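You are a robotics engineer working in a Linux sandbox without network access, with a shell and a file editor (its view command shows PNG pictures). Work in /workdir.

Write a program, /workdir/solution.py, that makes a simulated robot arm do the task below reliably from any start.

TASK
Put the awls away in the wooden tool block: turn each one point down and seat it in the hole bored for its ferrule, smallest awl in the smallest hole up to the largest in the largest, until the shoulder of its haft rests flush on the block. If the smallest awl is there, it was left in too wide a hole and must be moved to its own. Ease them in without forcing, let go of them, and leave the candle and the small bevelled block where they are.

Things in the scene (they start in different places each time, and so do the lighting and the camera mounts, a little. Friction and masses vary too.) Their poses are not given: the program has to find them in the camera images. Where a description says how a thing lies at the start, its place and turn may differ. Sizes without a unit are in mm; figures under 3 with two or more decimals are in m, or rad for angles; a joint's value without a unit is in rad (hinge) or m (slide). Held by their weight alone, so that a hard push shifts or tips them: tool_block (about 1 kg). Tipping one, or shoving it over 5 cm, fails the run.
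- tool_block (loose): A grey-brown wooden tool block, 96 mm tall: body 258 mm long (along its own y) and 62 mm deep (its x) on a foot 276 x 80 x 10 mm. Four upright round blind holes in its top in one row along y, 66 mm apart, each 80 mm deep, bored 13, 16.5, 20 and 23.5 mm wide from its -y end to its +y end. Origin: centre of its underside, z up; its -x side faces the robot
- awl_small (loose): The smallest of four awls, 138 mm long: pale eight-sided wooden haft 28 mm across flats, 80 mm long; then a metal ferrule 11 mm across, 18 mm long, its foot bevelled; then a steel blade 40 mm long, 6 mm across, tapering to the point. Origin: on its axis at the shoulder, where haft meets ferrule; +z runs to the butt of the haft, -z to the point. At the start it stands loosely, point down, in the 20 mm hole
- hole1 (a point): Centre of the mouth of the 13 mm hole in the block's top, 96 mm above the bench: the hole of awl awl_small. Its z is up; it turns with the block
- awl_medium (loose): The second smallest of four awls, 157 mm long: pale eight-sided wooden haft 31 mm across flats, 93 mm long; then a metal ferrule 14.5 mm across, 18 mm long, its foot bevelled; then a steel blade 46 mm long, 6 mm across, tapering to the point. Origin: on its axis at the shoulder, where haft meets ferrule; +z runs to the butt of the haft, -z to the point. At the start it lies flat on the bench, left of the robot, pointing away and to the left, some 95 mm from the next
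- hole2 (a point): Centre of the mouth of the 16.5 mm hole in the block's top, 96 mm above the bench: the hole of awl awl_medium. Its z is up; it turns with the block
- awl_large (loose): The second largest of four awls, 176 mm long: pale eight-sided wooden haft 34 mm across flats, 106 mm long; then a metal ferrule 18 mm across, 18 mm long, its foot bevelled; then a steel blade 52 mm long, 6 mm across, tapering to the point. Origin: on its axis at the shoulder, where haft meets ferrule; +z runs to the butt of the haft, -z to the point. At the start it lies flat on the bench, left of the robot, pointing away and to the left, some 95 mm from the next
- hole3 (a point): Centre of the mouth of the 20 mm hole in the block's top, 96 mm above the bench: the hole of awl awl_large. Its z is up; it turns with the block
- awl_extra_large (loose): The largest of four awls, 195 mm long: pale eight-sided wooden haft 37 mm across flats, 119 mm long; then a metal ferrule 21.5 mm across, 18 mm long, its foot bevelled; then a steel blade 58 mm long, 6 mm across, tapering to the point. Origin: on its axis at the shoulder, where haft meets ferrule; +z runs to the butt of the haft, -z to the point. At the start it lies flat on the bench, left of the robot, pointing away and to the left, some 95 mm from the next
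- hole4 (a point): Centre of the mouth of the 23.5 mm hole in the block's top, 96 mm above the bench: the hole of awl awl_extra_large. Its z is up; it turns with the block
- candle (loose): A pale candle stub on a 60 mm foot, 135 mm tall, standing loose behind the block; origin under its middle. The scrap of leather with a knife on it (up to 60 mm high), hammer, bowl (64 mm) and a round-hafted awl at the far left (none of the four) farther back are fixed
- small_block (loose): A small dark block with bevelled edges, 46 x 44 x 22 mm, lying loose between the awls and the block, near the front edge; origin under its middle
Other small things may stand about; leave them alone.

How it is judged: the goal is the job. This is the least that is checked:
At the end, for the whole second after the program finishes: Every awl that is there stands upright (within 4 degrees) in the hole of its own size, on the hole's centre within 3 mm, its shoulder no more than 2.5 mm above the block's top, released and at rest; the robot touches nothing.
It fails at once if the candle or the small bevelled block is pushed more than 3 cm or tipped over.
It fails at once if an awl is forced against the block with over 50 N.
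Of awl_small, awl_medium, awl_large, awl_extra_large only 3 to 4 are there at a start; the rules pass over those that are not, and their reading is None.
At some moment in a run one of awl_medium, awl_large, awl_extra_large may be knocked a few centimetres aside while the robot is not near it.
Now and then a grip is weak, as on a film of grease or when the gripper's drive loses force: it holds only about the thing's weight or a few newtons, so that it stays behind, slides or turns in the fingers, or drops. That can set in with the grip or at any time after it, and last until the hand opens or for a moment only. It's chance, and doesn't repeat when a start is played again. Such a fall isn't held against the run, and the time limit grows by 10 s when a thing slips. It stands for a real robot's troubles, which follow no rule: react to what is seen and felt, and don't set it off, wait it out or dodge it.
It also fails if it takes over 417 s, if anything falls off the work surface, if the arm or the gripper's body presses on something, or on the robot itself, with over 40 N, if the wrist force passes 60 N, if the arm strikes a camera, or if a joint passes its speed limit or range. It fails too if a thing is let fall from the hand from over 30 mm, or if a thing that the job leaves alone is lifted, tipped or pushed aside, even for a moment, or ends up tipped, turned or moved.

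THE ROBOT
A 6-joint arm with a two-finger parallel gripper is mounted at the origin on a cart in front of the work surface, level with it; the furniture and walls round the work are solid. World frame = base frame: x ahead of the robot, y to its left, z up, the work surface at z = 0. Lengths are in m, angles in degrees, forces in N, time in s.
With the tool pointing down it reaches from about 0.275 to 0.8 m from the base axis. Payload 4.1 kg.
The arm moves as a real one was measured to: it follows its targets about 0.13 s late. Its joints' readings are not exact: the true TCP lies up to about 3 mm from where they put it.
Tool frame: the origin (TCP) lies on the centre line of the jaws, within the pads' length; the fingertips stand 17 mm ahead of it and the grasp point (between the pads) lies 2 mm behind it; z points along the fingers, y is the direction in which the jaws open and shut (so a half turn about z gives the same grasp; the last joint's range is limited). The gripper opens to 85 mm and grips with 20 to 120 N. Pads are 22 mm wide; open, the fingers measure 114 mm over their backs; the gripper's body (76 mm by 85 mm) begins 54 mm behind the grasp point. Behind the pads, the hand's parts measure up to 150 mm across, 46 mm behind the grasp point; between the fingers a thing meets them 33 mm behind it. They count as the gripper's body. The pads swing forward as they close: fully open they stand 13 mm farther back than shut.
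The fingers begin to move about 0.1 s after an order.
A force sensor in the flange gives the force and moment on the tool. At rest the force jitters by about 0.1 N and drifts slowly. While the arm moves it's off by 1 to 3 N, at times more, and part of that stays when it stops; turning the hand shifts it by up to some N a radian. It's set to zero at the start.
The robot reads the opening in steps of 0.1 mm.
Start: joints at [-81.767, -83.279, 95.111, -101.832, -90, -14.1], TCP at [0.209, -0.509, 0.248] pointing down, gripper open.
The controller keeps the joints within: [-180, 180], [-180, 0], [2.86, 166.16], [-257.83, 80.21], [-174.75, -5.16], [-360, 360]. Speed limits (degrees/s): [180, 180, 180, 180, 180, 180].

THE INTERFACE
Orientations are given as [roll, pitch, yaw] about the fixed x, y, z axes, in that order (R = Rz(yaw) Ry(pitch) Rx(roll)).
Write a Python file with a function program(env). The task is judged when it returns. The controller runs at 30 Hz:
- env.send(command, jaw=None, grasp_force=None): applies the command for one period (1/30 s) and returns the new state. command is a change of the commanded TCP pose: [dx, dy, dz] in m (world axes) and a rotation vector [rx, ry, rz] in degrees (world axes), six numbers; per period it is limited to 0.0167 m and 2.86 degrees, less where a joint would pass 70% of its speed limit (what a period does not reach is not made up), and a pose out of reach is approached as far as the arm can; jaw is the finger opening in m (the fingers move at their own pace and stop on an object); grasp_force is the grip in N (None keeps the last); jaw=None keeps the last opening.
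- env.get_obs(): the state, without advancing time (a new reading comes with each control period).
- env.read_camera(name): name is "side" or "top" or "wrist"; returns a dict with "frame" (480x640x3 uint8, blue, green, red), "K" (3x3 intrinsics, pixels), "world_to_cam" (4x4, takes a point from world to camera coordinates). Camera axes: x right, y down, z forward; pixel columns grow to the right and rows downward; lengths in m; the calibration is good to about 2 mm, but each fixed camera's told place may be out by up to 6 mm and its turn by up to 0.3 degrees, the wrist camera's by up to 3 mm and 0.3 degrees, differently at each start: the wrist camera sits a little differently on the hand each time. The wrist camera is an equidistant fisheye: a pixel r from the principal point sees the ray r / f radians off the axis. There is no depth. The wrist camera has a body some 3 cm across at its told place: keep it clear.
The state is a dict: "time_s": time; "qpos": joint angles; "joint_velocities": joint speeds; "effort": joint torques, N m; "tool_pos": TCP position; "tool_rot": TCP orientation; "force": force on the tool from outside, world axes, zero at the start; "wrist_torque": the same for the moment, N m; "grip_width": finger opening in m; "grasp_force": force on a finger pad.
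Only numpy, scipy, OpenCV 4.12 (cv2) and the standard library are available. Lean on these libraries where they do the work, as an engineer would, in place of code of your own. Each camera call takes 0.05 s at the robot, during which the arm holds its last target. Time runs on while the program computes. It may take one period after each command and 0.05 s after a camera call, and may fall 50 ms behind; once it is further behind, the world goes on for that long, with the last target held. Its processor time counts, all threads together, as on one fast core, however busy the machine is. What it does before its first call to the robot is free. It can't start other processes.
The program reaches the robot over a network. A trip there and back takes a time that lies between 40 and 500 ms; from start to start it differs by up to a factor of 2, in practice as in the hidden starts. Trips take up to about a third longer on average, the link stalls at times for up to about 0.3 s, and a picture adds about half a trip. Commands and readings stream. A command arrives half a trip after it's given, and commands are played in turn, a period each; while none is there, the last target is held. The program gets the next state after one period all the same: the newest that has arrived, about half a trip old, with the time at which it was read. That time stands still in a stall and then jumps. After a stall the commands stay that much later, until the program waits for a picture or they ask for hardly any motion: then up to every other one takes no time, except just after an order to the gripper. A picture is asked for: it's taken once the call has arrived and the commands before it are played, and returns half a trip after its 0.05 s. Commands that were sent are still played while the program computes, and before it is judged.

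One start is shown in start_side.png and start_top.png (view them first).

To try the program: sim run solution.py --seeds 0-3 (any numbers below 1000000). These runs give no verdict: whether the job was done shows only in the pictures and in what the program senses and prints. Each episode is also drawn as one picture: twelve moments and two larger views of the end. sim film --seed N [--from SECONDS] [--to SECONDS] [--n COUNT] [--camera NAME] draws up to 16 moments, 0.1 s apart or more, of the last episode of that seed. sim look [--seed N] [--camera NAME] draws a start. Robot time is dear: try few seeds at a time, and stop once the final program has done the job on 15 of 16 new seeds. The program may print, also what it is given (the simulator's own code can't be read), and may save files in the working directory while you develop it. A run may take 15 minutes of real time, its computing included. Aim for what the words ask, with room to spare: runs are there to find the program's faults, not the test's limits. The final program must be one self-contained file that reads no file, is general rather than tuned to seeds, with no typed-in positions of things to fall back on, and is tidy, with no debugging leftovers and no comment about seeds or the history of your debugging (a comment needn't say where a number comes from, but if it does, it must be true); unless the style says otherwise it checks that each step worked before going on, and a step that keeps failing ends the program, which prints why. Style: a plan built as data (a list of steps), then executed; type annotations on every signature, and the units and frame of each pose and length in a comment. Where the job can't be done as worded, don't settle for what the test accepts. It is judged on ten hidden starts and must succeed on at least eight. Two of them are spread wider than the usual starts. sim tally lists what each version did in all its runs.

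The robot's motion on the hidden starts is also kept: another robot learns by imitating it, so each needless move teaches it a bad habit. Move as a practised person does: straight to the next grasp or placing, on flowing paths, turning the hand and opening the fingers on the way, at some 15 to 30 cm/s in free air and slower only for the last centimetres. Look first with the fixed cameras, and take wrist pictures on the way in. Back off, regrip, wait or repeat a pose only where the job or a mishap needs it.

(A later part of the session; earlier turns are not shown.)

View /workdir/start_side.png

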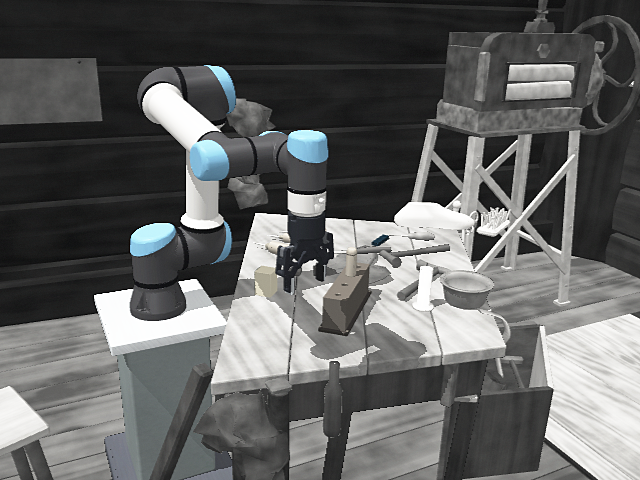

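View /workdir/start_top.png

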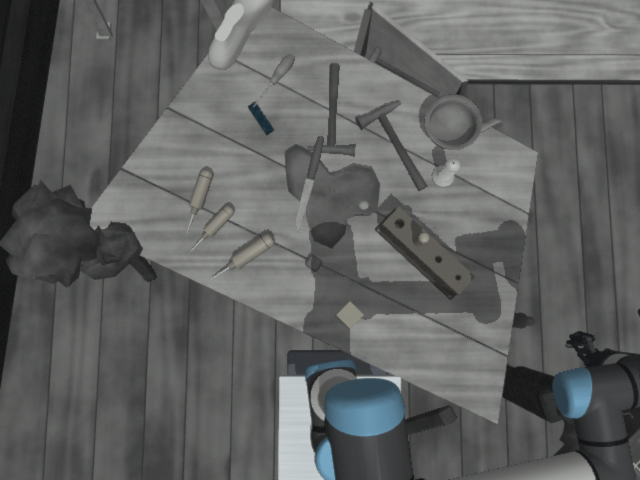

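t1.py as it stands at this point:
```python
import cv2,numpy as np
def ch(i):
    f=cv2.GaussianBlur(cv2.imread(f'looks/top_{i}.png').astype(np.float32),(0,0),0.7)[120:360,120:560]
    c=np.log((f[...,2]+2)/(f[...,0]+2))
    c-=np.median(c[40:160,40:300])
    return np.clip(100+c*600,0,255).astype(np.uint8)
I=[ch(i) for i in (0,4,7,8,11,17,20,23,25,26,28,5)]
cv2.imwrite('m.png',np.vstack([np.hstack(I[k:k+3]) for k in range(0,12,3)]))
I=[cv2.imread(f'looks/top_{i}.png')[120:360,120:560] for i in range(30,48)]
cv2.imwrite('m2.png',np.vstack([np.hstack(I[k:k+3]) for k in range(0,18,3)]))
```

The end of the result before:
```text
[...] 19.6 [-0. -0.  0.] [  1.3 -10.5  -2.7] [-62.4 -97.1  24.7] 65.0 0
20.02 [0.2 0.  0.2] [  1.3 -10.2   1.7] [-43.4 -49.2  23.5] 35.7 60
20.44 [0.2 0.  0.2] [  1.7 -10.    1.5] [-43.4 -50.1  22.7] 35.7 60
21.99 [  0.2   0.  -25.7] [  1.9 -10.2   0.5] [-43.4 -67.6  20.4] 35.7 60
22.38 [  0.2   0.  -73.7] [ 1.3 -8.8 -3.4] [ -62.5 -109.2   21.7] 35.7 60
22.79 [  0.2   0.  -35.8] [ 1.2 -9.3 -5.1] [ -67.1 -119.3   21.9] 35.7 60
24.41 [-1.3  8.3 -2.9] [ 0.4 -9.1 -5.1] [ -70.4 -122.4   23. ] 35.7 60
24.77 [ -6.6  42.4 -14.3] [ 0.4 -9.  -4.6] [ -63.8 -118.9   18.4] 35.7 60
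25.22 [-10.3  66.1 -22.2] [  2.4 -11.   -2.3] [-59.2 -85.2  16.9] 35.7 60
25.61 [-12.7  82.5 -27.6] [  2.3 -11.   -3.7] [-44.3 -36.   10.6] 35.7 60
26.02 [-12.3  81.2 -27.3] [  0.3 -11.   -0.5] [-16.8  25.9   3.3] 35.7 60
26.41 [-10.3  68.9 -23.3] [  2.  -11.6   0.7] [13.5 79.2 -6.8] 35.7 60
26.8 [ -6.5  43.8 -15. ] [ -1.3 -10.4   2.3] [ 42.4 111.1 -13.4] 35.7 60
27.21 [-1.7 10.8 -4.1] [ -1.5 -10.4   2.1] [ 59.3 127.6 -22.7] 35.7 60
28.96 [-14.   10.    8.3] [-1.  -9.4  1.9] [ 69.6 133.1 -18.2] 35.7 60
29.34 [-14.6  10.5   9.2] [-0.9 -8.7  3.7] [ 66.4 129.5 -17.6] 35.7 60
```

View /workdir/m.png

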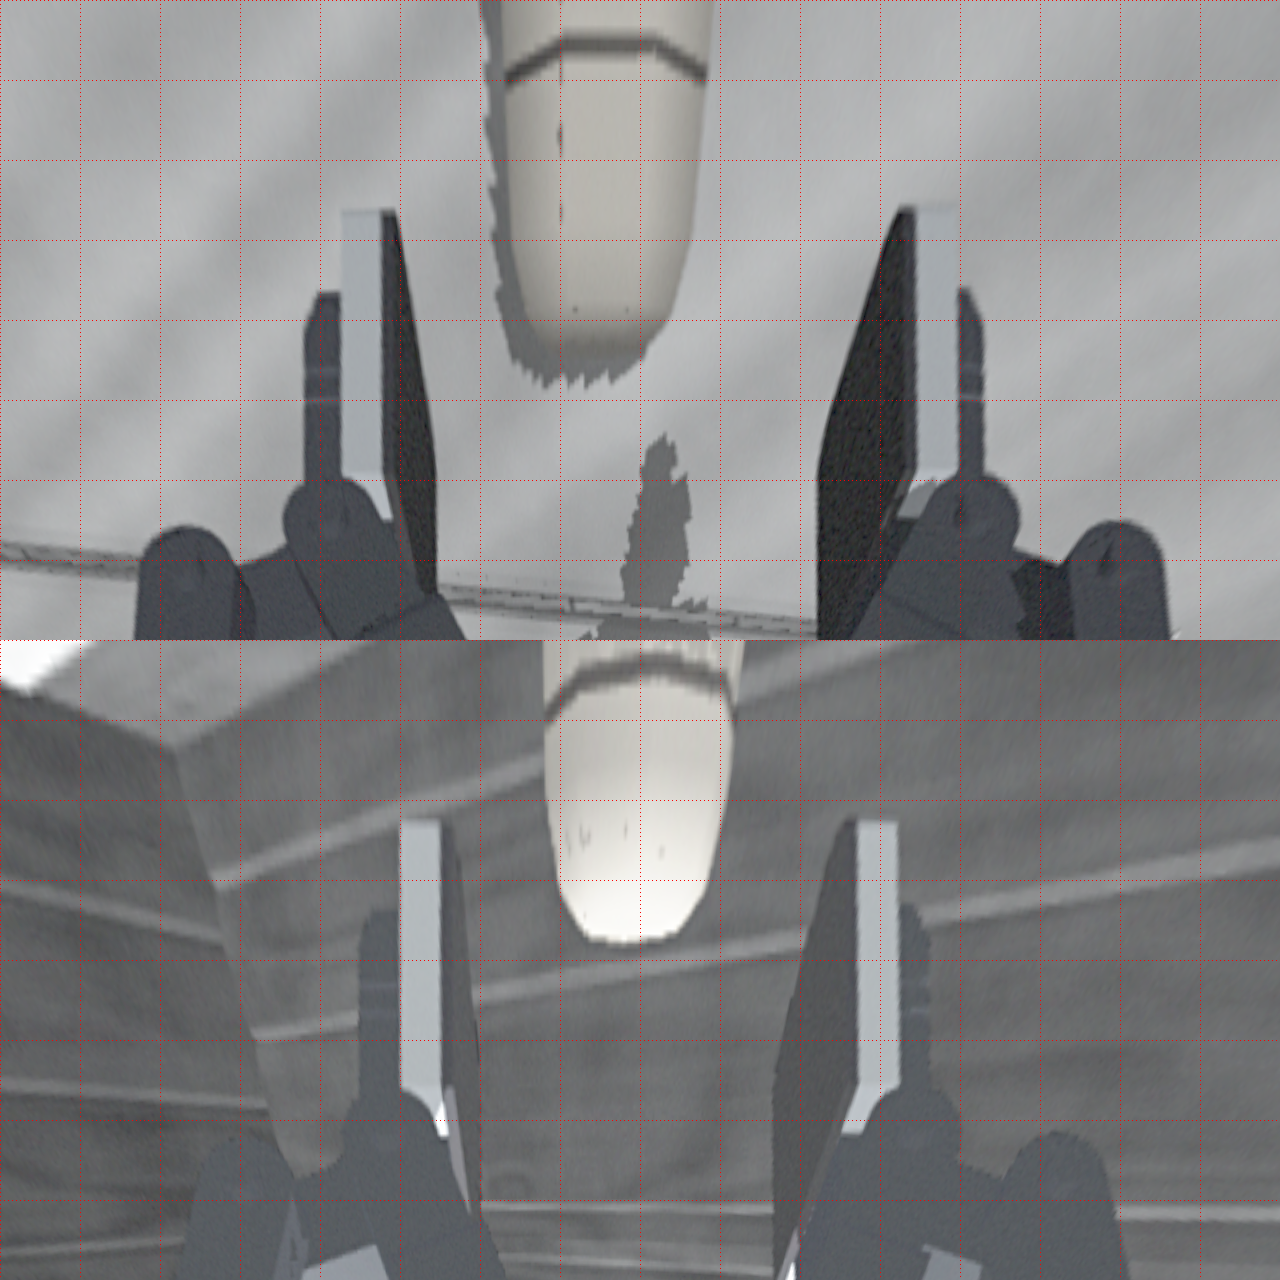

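```bash
cd /workdir; mkdir -p src; cat > src/a_head.py <<'E'
"""Put the awls away in the tool block.

Each awl is gripped with the hand leaning towards its point, so that a quarter turn
of the wrist stands it upright with the wrist camera looking at both point and hole.
Things are found by their warm tint and measured by fitting their edges.

Conventions: lengths in m, angles in degrees, forces in N, times in s.
  Frame  4x4 matrix from a thing's own frame to the world (base) frame, unless stated.
  Pose   [x, y, z, roll, pitch, yaw] of the TCP in the world; yaw is not wrapped.
"""
from dataclasses import dataclass, field
from typing import Any, Callable, Optional, Sequence

import cv2
import numpy as np
from scipy.ndimage import gaussian_filter1d
from scipy.optimize import least_squares
from scipy.spatial.transform import Rotation

Array = np.ndarray
Frame = np.ndarray
Pose = np.ndarray
UP = np.array([0.0, 0.0, 1.0])


# ---------------------------------------------------------------- the things

@dataclass(frozen=True)
class Awl:
    """Sizes in m. Own frame: origin on the axis at the shoulder, +z to the butt."""
    name: str
    hole: int        # index of its hole, counted from the block's -y end
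    flats: float     # haft, across flats
    haft: float      # haft, length
    ferrule: float   # ferrule, diameter
    reach: float     # shoulder to point


AWLS = (Awl("small awl", 0, 0.028, 0.080, 0.0110, 0.058),
        Awl("medium awl", 1, 0.031, 0.093, 0.0145, 0.064),
        Awl("large awl", 2, 0.034, 0.106, 0.0180, 0.070),
        Awl("extra large awl", 3, 0.037, 0.119, 0.0215, 0.076))
FERRULE_LENGTH = 0.018                          # m
BLOCK_TOP = 0.096                               # m above the bench
BLOCK_HALF = np.array([0.031, 0.129])           # m, body, block x and y
FOOT_HALF = np.array([0.040, 0.138])            # m, foot, block x and y
HOLE_Y = (-0.099, -0.033, 0.033, 0.099)         # m, block y
BORES = (0.013, 0.0165, 0.020, 0.0235)          # m, diameters
WRONG_HOLE = 2                                  # where the small awl was left


class Mishap(Exception):
    """A step did not work; it is tried again from what is then seen."""


class Failure(Exception):
    """The job cannot go on."""


# ---------------------------------------------------------------- geometry

def frame(position: Sequence[float], rpy: Sequence[float] = (0, 0, 0)) -> Frame:
    out = np.eye(4)
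    out[:3, :3] = Rotation.from_euler("xyz", rpy, degrees=True).as_matrix()
    out[:3, 3] = position
    return out


def frame_of(pose: Pose) -> Frame:
    return frame(pose[:3], pose[3:])


def apply(transform: Frame, points: Array) -> Array:
    return np.asarray(points) @ transform[:3, :3].T + transform[:3, 3]


def nudged(base: Frame, change: Array) -> Frame:
    """base shifted by change[:3] (m) and turned by change[3:] (rad), in its own axes."""
    step = np.eye(4)
    step[:3, :3] = cv2.Rodrigues(np.asarray(change[3:], float))[0]
    step[:3, 3] = change[:3]
    return base @ step


def heading(direction: Array) -> float:
    return float(np.degrees(np.arctan2(direction[1], direction[0])))


def wrapped(angle: Any) -> Any:
    return (angle + 180.0) % 360.0 - 180.0


def lying_frame(shoulder: Sequence[float], pointing: float) -> Frame:
    """An awl on its side: its +x is up, and its point lies in the heading given."""
    return frame(shoulder, (0, -90, pointing))


def hole_frame(block: Frame, hole: int) -> Frame:
    return block @ frame((0, HOLE_Y[hole], BLOCK_TOP))

E
cat > src/b_vision.py <<'E'

# ---------------------------------------------------------------- pictures

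class View:
    """One picture and the camera that took it; camera maps its frame to the world."""

    def __init__(self, picture: dict, fisheye: bool, camera: Frame) -> None:
        self.fisheye, self.camera, self.K = fisheye, camera, np.asarray(picture["K"])
        self.to_camera = np.linalg.inv(camera)
        self.colour = picture["frame"].astype(np.float32)
        self.grey = cv2.cvtColor(self.colour, cv2.COLOR_BGR2GRAY)
        blue, red = self.colour[..., 0], self.colour[..., 2]
        tint = (red - blue) / (self.grey + 10)
        # About 0.12 on the wood of hafts and block, 0 on the bench, lit or shaded.
        self.warmth = tint - np.float32(np.median(tint[60:260:4, 120:520:4]))

    def pixels(self, points: Array) -> Array:
        """World points (n, 3) in m to pixel positions (n, 2)."""
        p = apply(self.to_camera, points)
        off_axis = np.hypot(p[:, 0], p[:, 1]) + 1e-12
        scale = np.arctan2(off_axis, p[:, 2]) / off_axis if self.fisheye else 1 / p[:, 2]
        return p[:, :2] * scale[:, None] * np.diag(self.K)[:2] + self.K[:2, 2]

    def plan_view(self, corner: Array, shape: tuple, cell: float, height: float) -> Array:
        """Warmth on the level plane at a height; rows run along world y, columns along x."""
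        rows, cols = np.mgrid[:shape[0], :shape[1]].reshape(2, -1)
        points = np.c_[corner[0] + cols * cell, corner[1] + rows * cell, np.full(rows.size, height)]
        return sample(self.warmth, self.pixels(points).reshape(*shape, 2))


def sample(image: Array, pixels: Array) -> Array:
    return cv2.remap(image, pixels.astype(np.float32), None, cv2.INTER_LINEAR,
                     borderMode=cv2.BORDER_REPLICATE)


# ---------------------------------------------------------------- edge models

WOOD, DARK, LIGHT, ANY = range(4)   # what lies on the inner side of an edge


@dataclass
class Edge:
    """Points (n, 3) along an edge and a point just inside each, in m in a thing's frame."""
    points: Array
    along: Array
    inside: Array
    kind: int


Model = Callable[[Array], list]   # the eye's place in the thing's frame -> its edges


def chain(starts: Array, ends: Array, inside: Array, kind: int, spacing: float) -> Edge:
    """Straight pieces, sampled about every spacing m; inside is one point, or one a piece."""
    counts = np.maximum(1, np.round(np.linalg.norm(ends - starts, axis=1) / spacing)).astype(int)
    piece = np.repeat(np.arange(len(counts)), counts)
    share = np.concatenate([(np.arange(n) + 0.5) / n for n in counts])
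    along = (ends - starts)[piece]
    points = starts[piece] + share[:, None] * along
    inward = np.broadcast_to(inside, starts.shape)[piece] - points
    return Edge(points, along / np.linalg.norm(along, axis=1)[:, None],
                points + 0.002 * inward / np.linalg.norm(inward, axis=1)[:, None], kind)


def flattened(points: Array, eye: Array, towards: Array) -> Array:
    """Perspective image of points for an eye that looks towards a point."""
    axis = (towards - eye) / np.linalg.norm(towards - eye)
    plane = np.linalg.svd(axis[None])[2][1:]
    return (1000 * (points - eye) @ plane.T / ((points - eye) @ axis)[:, None]).astype(np.float32)


def silhouette(body: Array, eye: Array, kind: int, spacing: float) -> Edge:
    """Outline of the convex body with these corners."""
    centre = body.mean(axis=0)
    loop = body[cv2.convexHull(flattened(body, eye, centre), returnPoints=False)[:, 0]]
    return chain(loop, np.roll(loop, -1, axis=0), centre, kind, spacing)


def only(edge: Edge, keep: Array) -> Edge:
    return Edge(edge.points[keep], edge.along[keep], edge.inside[keep], edge.kind)


def clear_of(edge: Edge, body: Array, eye: Array) -> Edge:
    """The part of an edge that does not overlap a convex body in the picture."""
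    centre = body.mean(axis=0)
    hull = cv2.convexHull(flattened(body, eye, centre))
    return only(edge, np.array([cv2.pointPolygonTest(hull, (float(u), float(v)), True) < -3
                                for u, v in flattened(edge.points, eye, centre)], bool))


def lathe(profile: Sequence[tuple], sides: int) -> Array:
    """Corners of a many-sided body about z from (z, radius) pairs."""
    turn = (np.arange(sides) + 0.5) * 2 * np.pi / sides
    return np.vstack([np.c_[r * np.cos(turn), r * np.sin(turn), np.full(sides, z)]
                      for z, r in profile])


def box(half: Array, low: float, high: float) -> Array:
    return np.array([(x * half[0], y * half[1], z) for z in (low, high)
                     for x, y in ((-1, -1), (1, -1), (1, 1), (-1, 1))])


RING_BELOW_BUTT = (0.0165, 0.0152)   # m, the two edges of the dark ring round each haft


def awl_model(awl: Awl, seated: bool = False) -> Model:
    """Haft outline and ring; unless it stands in a hole, ferrule and blade as well."""
    corner = awl.flats / 2 / np.cos(np.pi / 8)
    haft = lathe([(0, corner - 0.001), (0.001, corner), (awl.haft - 0.009, corner),
                  (awl.haft - 0.003, 0.84 * corner), (awl.haft, 0.55 * corner)], 8)
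    ferrule = lathe([(0, awl.ferrule / 2), (0.002 - FERRULE_LENGTH, awl.ferrule / 2),
                     (-FERRULE_LENGTH, awl.ferrule / 2 - 0.002)], 20)
    blade = lathe([(-FERRULE_LENGTH, 0.003), (-0.55 * awl.reach, 0.0027), (-awl.reach, 0.0006)], 8)

    def edges(eye: Array) -> list:
        outline = silhouette(haft, eye, WOOD, 0.003)
        if not seated:
            outline = clear_of(outline, ferrule, eye)
        on_side = np.abs(outline.along[:, 2]) > 0.99
        found = [only(outline, on_side), only(outline, ~on_side)]
        if np.linalg.norm(eye) < 0.5:
            for below in RING_BELOW_BUTT:
                starts = lathe([(awl.haft - below, corner)], 8)
                ends = np.roll(starts, -1, axis=0)
                middles = (starts + ends) / 2
                facing = np.sum((eye - middles)[:, :2] * middles[:, :2], axis=1)
                seen = facing > 0.3 * corner * np.linalg.norm(eye - middles, axis=1)
                if seen.any():
                    inside = middles[seen] + UP * np.sign(below - np.mean(RING_BELOW_BUTT))
                    found.append(chain(starts[seen], ends[seen], inside, DARK, 0.003))
        if not seated:
            found.append(clear_of(silhouette(ferrule, eye, WOOD, 0.002), haft, eye))
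            if np.linalg.norm(eye) < 0.5:
                steel = clear_of(silhouette(blade, eye, ANY, 0.004), ferrule, eye)
                found.append(clear_of(steel, haft, eye))
        return found
    return edges


def block_model(empty: Sequence[int]) -> Model:
    """Outline of the block, the edges of its top, and the rims of the empty holes."""
    body, foot = box(BLOCK_HALF, 0.010, BLOCK_TOP), box(FOOT_HALF, 0, 0.010)

    def edges(eye: Array) -> list:
        found = [clear_of(silhouette(foot, eye, WOOD, 0.012), body, eye)]
        for start, end in zip(body[4:], np.roll(body[4:], -1, axis=0)):
            outward = (start + end)[:2]
            side_seen = outward @ (eye - start)[:2] > 0
            found.append(chain(start[None], end[None], UP * BLOCK_TOP,
                               ANY if side_seen else WOOD, 0.006))
        upright = silhouette(body, eye, WOOD, 0.008)
        found.append(clear_of(only(upright, np.abs(upright.along[:, 2]) > 0.99), foot, eye))
        for hole in empty:
            centre = np.array([0, HOLE_Y[hole], BLOCK_TOP])
            bore = centre + lathe([(-0.001, BORES[hole] / 2)], 20)
            mouth = centre + lathe([(0, BORES[hole] / 2 + 0.001)], 20)
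            # Where the chamfer is hidden, the dark of the bore reaches up to the mouth.
            sight = (eye - bore) / (eye - bore)[:, 2:]
            hidden = np.linalg.norm((bore + 0.001 * sight - centre)[:, :2], axis=1)
            rim = np.where((hidden > BORES[hole] / 2 + 0.001)[:, None], mouth, bore)
            found.append(chain(rim, np.roll(rim, -1, axis=0), centre, DARK, 1.0))
        return found
    return edges


def fingertip(opening: Any) -> Any:
    """Tool z of the fingertips in m; the pads swing forward on 57.5 mm links."""
    return np.sqrt(0.0575 ** 2 - (opening / 2 - 0.0055) ** 2) - 0.0402


def pads_model(opening: float) -> Model:
    """The pale side faces of the two pads, in the tool frame."""
    tip = fingertip(opening)
    near, far = opening / 2 + 0.0012, opening / 2 + 0.0064
    found = []
    for side in (-1, 1):
        corners = np.array([(0.011, side * y, z) for y, z in (
            (near, tip - 0.030), (near, tip), (far, tip), (far, tip - 0.030))])
        found += [chain(corners[i:i + 1], corners[i + 1:i + 2], corners.mean(axis=0),
                        ANY if i == 1 else LIGHT, 0.0015) for i in range(3)]
    return lambda eye: found


# ---------------------------------------------------------------- fitting

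@dataclass
class Fit:
    frame: Frame
    support: float   # share of the model's visible edges found in the picture, 0 to 1


def edge_offsets(view: View, pixels: Array, normals: Array, kinds: Array,
                 reach: float) -> tuple:
    """Distance (pixels) along each outward normal to the edge, and whether there is one."""
    steps = np.arange(-reach - 3, reach + 3.01, 0.5)
    lines = pixels[:, None] + steps[None, :, None] * normals[:, None]
    side = normals[:, None, ::-1] * (1, -1)
    warmth = sum(sample(view.warmth, lines + k * side) for k in (-1, 0, 1)) / 3
    grey = sum(sample(view.grey, lines + k * side) for k in (-0.5, 0.5)) / 2
    cooling = -2 * gaussian_filter1d(warmth, 1.6, axis=1, order=1)
    rise = 2 * gaussian_filter1d(grey, 1.0, axis=1, order=1)
    contrast = rise / (gaussian_filter1d(grey, 2.0, axis=1) + 10)
    kind = kinds[:, None]
    contrast = np.where(kind == DARK, contrast, np.where(kind == LIGHT, -contrast, np.abs(contrast)))
    strength = np.where(kind == WOOD, np.tanh(cooling / 0.04) + 0.45 * np.tanh(contrast / 0.06),
                        np.tanh(contrast / 0.15))
    score = strength * np.exp(-0.3 * (steps / reach) ** 2) * (np.abs(steps) <= reach)
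    best, rows = score.argmax(axis=1), np.arange(len(pixels))
    # The centre of the step in brightness or tint places the edge to part of a pixel.
    window = best[:, None] + np.arange(-3, 4)
    weight = (rise ** 2 + (kind == WOOD) * (np.maximum(cooling, 0) * grey) ** 2)[rows[:, None], window]
    weight = weight * (contrast[rows[:, None], window] >= 0) * np.hanning(9)[1:-1] + 1e-9
    return (weight * steps[window]).sum(axis=1) / weight.sum(axis=1), strength[rows, best] > 0.2


def fit(view: View, model: Model, guess: Frame, spread: Sequence[float],
        reaches: Sequence[float], lowest_row: float = 476) -> Fit:
    """Move a model from a guess onto its edges in the picture.

    spread: how far the guess may be out, in the thing's own axes (3 in m, 3 in degrees).
    reaches: pixels to search in each round. Rows under lowest_row are hidden by the hand.
    """
    scale = np.r_[spread[:3], np.radians(spread[3:])]
    change, support = np.zeros(6), 0.0
    for reach in reaches:
        now = nudged(guess, change * scale)
        edges = model(apply(np.linalg.inv(now), view.camera[:3, 3]))
        points, along, inside = (np.vstack([getattr(e, name) for e in edges])
                                 for name in ("points", "along", "inside"))
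        group = np.repeat(np.arange(len(edges)), [len(e.points) for e in edges])
        kinds = np.array([e.kind for e in edges])[group]
        pixels = view.pixels(apply(now, points))
        normals = (view.pixels(apply(now, points + 1e-4 * along)) - pixels)[:, ::-1] * (1, -1)
        normals /= np.linalg.norm(normals, axis=1)[:, None] + 1e-12
        normals *= np.sign(np.sum(normals * (pixels - view.pixels(apply(now, inside))), axis=1))[:, None]
        limit = np.where(kinds == WOOD, lowest_row, max(lowest_row, 420))
        seen = (pixels > 3).all(axis=1) & (pixels[:, 0] < 636) & (pixels[:, 1] < limit)
        if seen.sum() < 12:
            return Fit(now, 0.0)
        points, pixels, normals, group = points[seen], pixels[seen], normals[seen], group[seen]
        offsets, found = edge_offsets(view, pixels, normals, kinds[seen], reach)
        target = pixels + offsets[:, None] * normals
        noise = max(0.5, reach / 4)

        def misses(x: Array) -> Array:
            moved = view.pixels(apply(nudged(guess, x * scale), points))
            return np.sum((moved - target) * normals, axis=1)

        def residuals(x: Array) -> Array:
            miss = misses(x)[found] / noise
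            return np.r_[np.sign(miss) * np.sqrt(np.log1p(miss ** 2)), x]

        change = least_squares(residuals, change, method="lm", ftol=1e-3, max_nfev=80).x
        hit = found & (np.abs(misses(change)) < 1.2)
        counts = np.bincount(group)
        support = float(np.average(np.bincount(group, hit) / np.maximum(counts, 1),
                                   weights=np.minimum(counts, 15)))
    return Fit(nudged(guess, change * scale), support)


# ---------------------------------------------------------------- finding things

def template(boxes: Sequence[tuple], turn: float, cell: float, size: int, band: float) -> Array:
    """Filter for the mean inside some (x0, x1, half width) boxes less the mean around them."""
    y, x = (np.mgrid[:size, :size] - size // 2) * cell
    c, s = np.cos(np.radians(turn)), np.sin(np.radians(turn))
    u, v = c * x + s * y, c * y - s * x
    distance = np.min([np.maximum(np.maximum(x0 - u, u - x1), np.abs(v) - half)
                       for x0, x1, half in boxes], axis=0)
    inner = np.clip(0.5 - distance / cell, 0, 1)
    outer = np.clip(0.5 - (distance - band) / cell, 0, 1) - inner
    return (inner / inner.sum() - outer / outer.sum()).astype(np.float32)


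AREA_CORNER, AREA_SIZE = np.array([0.0, -0.75]), np.array([1.5, 0.95])   # m, world: the arm's reach
BLOCK_CELL, AWL_CELL = 0.005, 0.0025                                     # m per cell of a plan view
BLOCK_FILTERS = {turn: template([(-0.138, 0.138, 0.043)], turn + 90, BLOCK_CELL, 69, 0.02)
                 for turn in range(-90, 90, 5)}
AWL_FILTERS = {(awl, turn): template([(-awl.haft / 2, awl.haft / 2, awl.flats / 2),
                                      (0, awl.haft / 2 + FERRULE_LENGTH - 0.001, awl.ferrule / 2)],
                                     turn, AWL_CELL, 71, 0.005)
               for awl in AWLS for turn in range(0, 360, 6)}
HAFT_FILTERS = [template([(-0.045, 0.045, 0.016)], turn, 2 * AWL_CELL, 27, 0.01)
                for turn in range(0, 180, 15)]


def best_match(image: Array, filters: dict) -> tuple:
    """Score, key and (column, row) of the centre of the filter that answers best."""
    answers = []
    for key, kernel in filters.items():
        _, score, _, corner = cv2.minMaxLoc(cv2.matchTemplate(image, kernel, cv2.TM_CCORR))
        answers.append((score, key, np.array(corner) + len(kernel) // 2))
    return max(answers, key=lambda answer: answer[0])


def find_block(view: View) -> Frame:
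    plan = view.plan_view(AREA_CORNER, tuple((AREA_SIZE / BLOCK_CELL).astype(int)), BLOCK_CELL, 0.05)
    score, yaw, cell = best_match(np.clip(plan / 0.1, 0, 1), BLOCK_FILTERS)
    place = AREA_CORNER + cell * BLOCK_CELL
    if abs(wrapped(yaw - heading(place))) > 90:   # its -x side faces the robot
        yaw += 180
    found = fit(view, block_model((0, 1, 3)), frame((*place, 0), (0, 0, yaw)),
                (0.02, 0.02, 1e-4, 0.01, 0.01, 5), (6, 4, 2, 2))
    if score < 0.3 or found.support < 0.4:
        raise Failure("the tool block is not to be seen")
    return found.frame


def find_lying(view: View, wanted: Sequence[Awl], corner: Array = AREA_CORNER,
               size: Array = AREA_SIZE) -> dict:
    """Frames of those wanted awls that lie on the bench within an area (m, world)."""
    plan = view.plan_view(corner, tuple((size / AWL_CELL).astype(int)), AWL_CELL, 0.017)
    plan = cv2.GaussianBlur(np.maximum(plan, 0), (0, 0), 0.5)
    # Take away all that is broader than two hafts: the block, a warmly lit floor.
    plan = cv2.morphologyEx(plan, cv2.MORPH_TOPHAT, cv2.getStructuringElement(cv2.MORPH_ELLIPSE, (29, 29)))
    margin = 44
    plan = np.pad(np.clip(plan / 0.1, 0, 1), margin)
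    coarse = cv2.resize(plan, None, fx=0.5, fy=0.5, interpolation=cv2.INTER_AREA)
    likely = np.max([cv2.filter2D(coarse, -1, kernel) for kernel in HAFT_FILTERS], axis=0)
    candidates = []
    for _ in range(len(wanted) + 3):
        _, peak, _, spot = cv2.minMaxLoc(likely)
        if peak < 0.35:
            break
        cv2.circle(likely, spot, 6, 0, -1)
        low = np.maximum(2 * np.array(spot) - margin, 0)
        patch = plan[low[1]:low[1] + 2 * margin + 1, low[0]:low[0] + 2 * margin + 1]
        for awl in wanted:
            score, (_, turn), cell = best_match(patch, {k: f for k, f in AWL_FILTERS.items() if k[0] == awl})
            candidates.append((score, awl, turn, corner + (low + cell - margin) * AWL_CELL))
    found: dict = {}
    middles: list = []
    for score, awl, turn, middle in sorted(candidates, key=lambda c: -c[0]):
        if score < 0.5 or awl in found or any(np.linalg.norm(middle - m) < 0.028 for m in middles):
            continue
        guess = lying_frame((*middle, awl.flats / 2), turn) @ frame((0, 0, -awl.haft / 2))
        reaches = (8, 4, 2) if view.fisheye else (2, 1.5)
        found[awl] = fit(view, awl_model(awl), guess, (1e-4, 0.005, 0.005, 5, 0.01, 0.01), reaches).frame
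        middles.append(middle)
    return found

E
cat > dev.py <<'E'
import pickle,cv2,numpy as np,time,glob
cv2.setNumThreads(1)
exec(''.join(open(f).read() for f in sorted(glob.glob('/workdir/src/*.py'))))
np.set_printoptions(precision=2,suppress=True,linewidth=170)
def mk(c,fish): return View(c,fish,np.linalg.inv(c['world_to_cam']))
def draw(view,model,F,im,s=1,off=(0,0)):
    for e in model(apply(np.linalg.inv(F),view.camera[:3,3])):
        if len(e.points):
            for u in view.pixels(apply(F,e.points)):
                cv2.circle(im,tuple(np.round(((u-off)+.5)*s-.5).astype(int).tolist()),1 if s>1 else 0,[(0,0,255),(0,255,0),(255,0,0),(0,255,255)][e.kind],-1)
def show(F): return np.r_[F[:3,3]*1e3,Rotation.from_matrix(F[:3,:3]).as_euler('xyz',degrees=True)]
E
cat > t3.py <<'E'
from dev import *
import sys
c=dict(pickle.load(open('d/p0.pkl','rb'))['top']);out=[]
for i in range(48):
    c['frame']=cv2.imread(f'looks/top_{i}.png');v=mk(c,False);t=time.process_time()
    B=find_block(v);t1=time.process_time();L=find_lying(v,AWLS);t2=time.process_time()
    print(i,show(B)[[0,1,5]],[a.hole for a in L],round(t1-t,2),round(t2-t1,2))
    im=cv2.resize(c['frame'][150:330,150:550],None,fx=1.5,fy=1.5);draw(v,block_model((0,1,3)),B,im,1.5,(150,150))
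    for a,F in L.items(): draw(v,awl_model(a),F,im,1.5,(150,150));cv2.putText(im,str(a.hole),tuple(((v.pixels(F[None,:3,3])[0]-150)*1.5).astype(int).tolist()),0,.6,(255,255,255),2)
    out.append(im)
cv2.imwrite('m.png',np.vstack([np.hstack(out[k:k+3]) for k in range(0,18,3)]))
cv2.imwrite('m2.png',np.vstack([np.hstack(out[k:k+3]) for k in range(24,45,3)]))
E
python3 t3.py
```

View /workdir/m2.png

```text
0 [ 495.61 -249.54  -35.61] [3] 0.08 1.17
1 [ 430.6  -203.76  -23.97] [3] 0.08 1.16
2 [ 549.25 -319.22  -40.64] [2, 1, 3] 0.08 1.39
3 [ 527.27 -271.38  -37.84] [2, 3, 1] 0.08 1.51
4 [ 485.76 -276.27  -50.3 ] [3] 0.08 1.13
5 [ 476.9  -287.23  -35.78] [3, 2] 0.07 1.04
6 [ 480.09 -265.85  -50.85] [1, 3, 2] 0.04 1.18
7 [ 574.63 -332.03  -56.71] [3, 2] 0.04 0.98
8 [ 414.73 -130.64  -16.91] [3, 1] 0.07 1.08
9 [ 478.65 -242.47  -49.3 ] [1, 2, 3] 0.06 1.55
10 [ 530.38 -232.82  -45.5 ] [3, 1, 2] 0.05 1.25
11 [ 444.21 -242.48  -43.27] [3, 2] 0.08 1.69
12 [ 465.89 -192.81  -50.91] [2, 3, 1] 0.07 1.43
13 [ 560.65 -247.76  -47.49] [2, 1] 0.08 1.5
14 [ 448.05 -190.44  -17.88] [3, 2] 0.08 1.34
15 [ 538.18 -258.94  -47.16] [3, 2] 0.06 0.99
16 [ 502.77 -307.73  -40.04] [3, 2, 1] 0.05 1.42
17 [ 558.93 -260.97  -43.14] [1, 3] 0.08 1.27
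18 [ 444.99 -321.26  -47.6 ] [1, 2, 3] 0.08 1.45
19 [ 528.38 -236.98  -46.26] [1, 2, 3] 0.07 1.2
20 [ 449.81 -187.38  -48.5 ] [1, 3] 0.05 1.39
21 [ 458.13 -299.36  -46.58] [3, 2] 0.08 1.14
22 [ 385.88 -252.17  -40.94] [2, 1, 3] 0.07 1.2
23 [ 534.54 -232.13  -48.45] [3, 1] 0.05 1.36
24 [ 448.88 -197.33  -50.86] [2, 3] 0.05 1.18
25 [ 530.85 -345.93  -68.99] [3, 1] 0.05 1.32
26 [ 429.78 -302.89  -56.2 ] [3, 2] 0.05 1.01
27 [ 540.76 -243.89  -44.34] [1, 3] 0.04 1.18
28 [ 539.06 -231.48  -34.03] [3] 0.05 1.03
29 [ 426.35 -219.86  -44.12] [3, 2] 0.04 0.99
30 [ 527.58 -264.46  -39.25] [2, 1] 0.06 0.97
31 [ 556.18 -313.43  -65.06] [3, 2, 1] 0.07 1.32
32 [ 491.01 -256.42  -23.91] [2, 3] 0.05 0.91
33 [ 430.23 -292.49  -63.59] [3] 0.05 0.94
34 [ 533.93 -245.52  -35.87] [1, 2] 0.06 1.06
35 [ 434.72 -182.12  -34.69] [1, 3] 0.07 1.28
36 [ 485.24 -347.6   -63.59] [1, 2, 3] 0.05 1.3
37 [ 406.61 -313.61  -66.34] [1, 3] 0.06 1.12
38 [ 478.53 -276.18  -21.45] [3, 2] 0.08 1.17
39 [ 444.5  -212.64  -22.51] [3, 1, 2] 0.07 1.42
40 [ 527.98 -277.83  -44.96] [3, 1] 0.08 1.47
41 [ 489.68 -269.52  -22.46] [2, 1] 0.07 1.07
42 [ 395.53 -183.54  -29.83] [3] 0.06 0.8
43 [ 548.01 -318.48  -40.62] [2, 3, 1] 0.05 1.21
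44 [ 426.52 -178.24  -33.59] [1, 3] 0.04 0.86
45 [ 519.78 -250.65  -33.77] [2, 3] 0.04 1.25
46 [ 450.55 -345.13  -62.92] [3, 2, 1] 0.04 1.37
47 [ 552.34 -265.29  -44.9 ] [3, 2] 0.07 1.41
```

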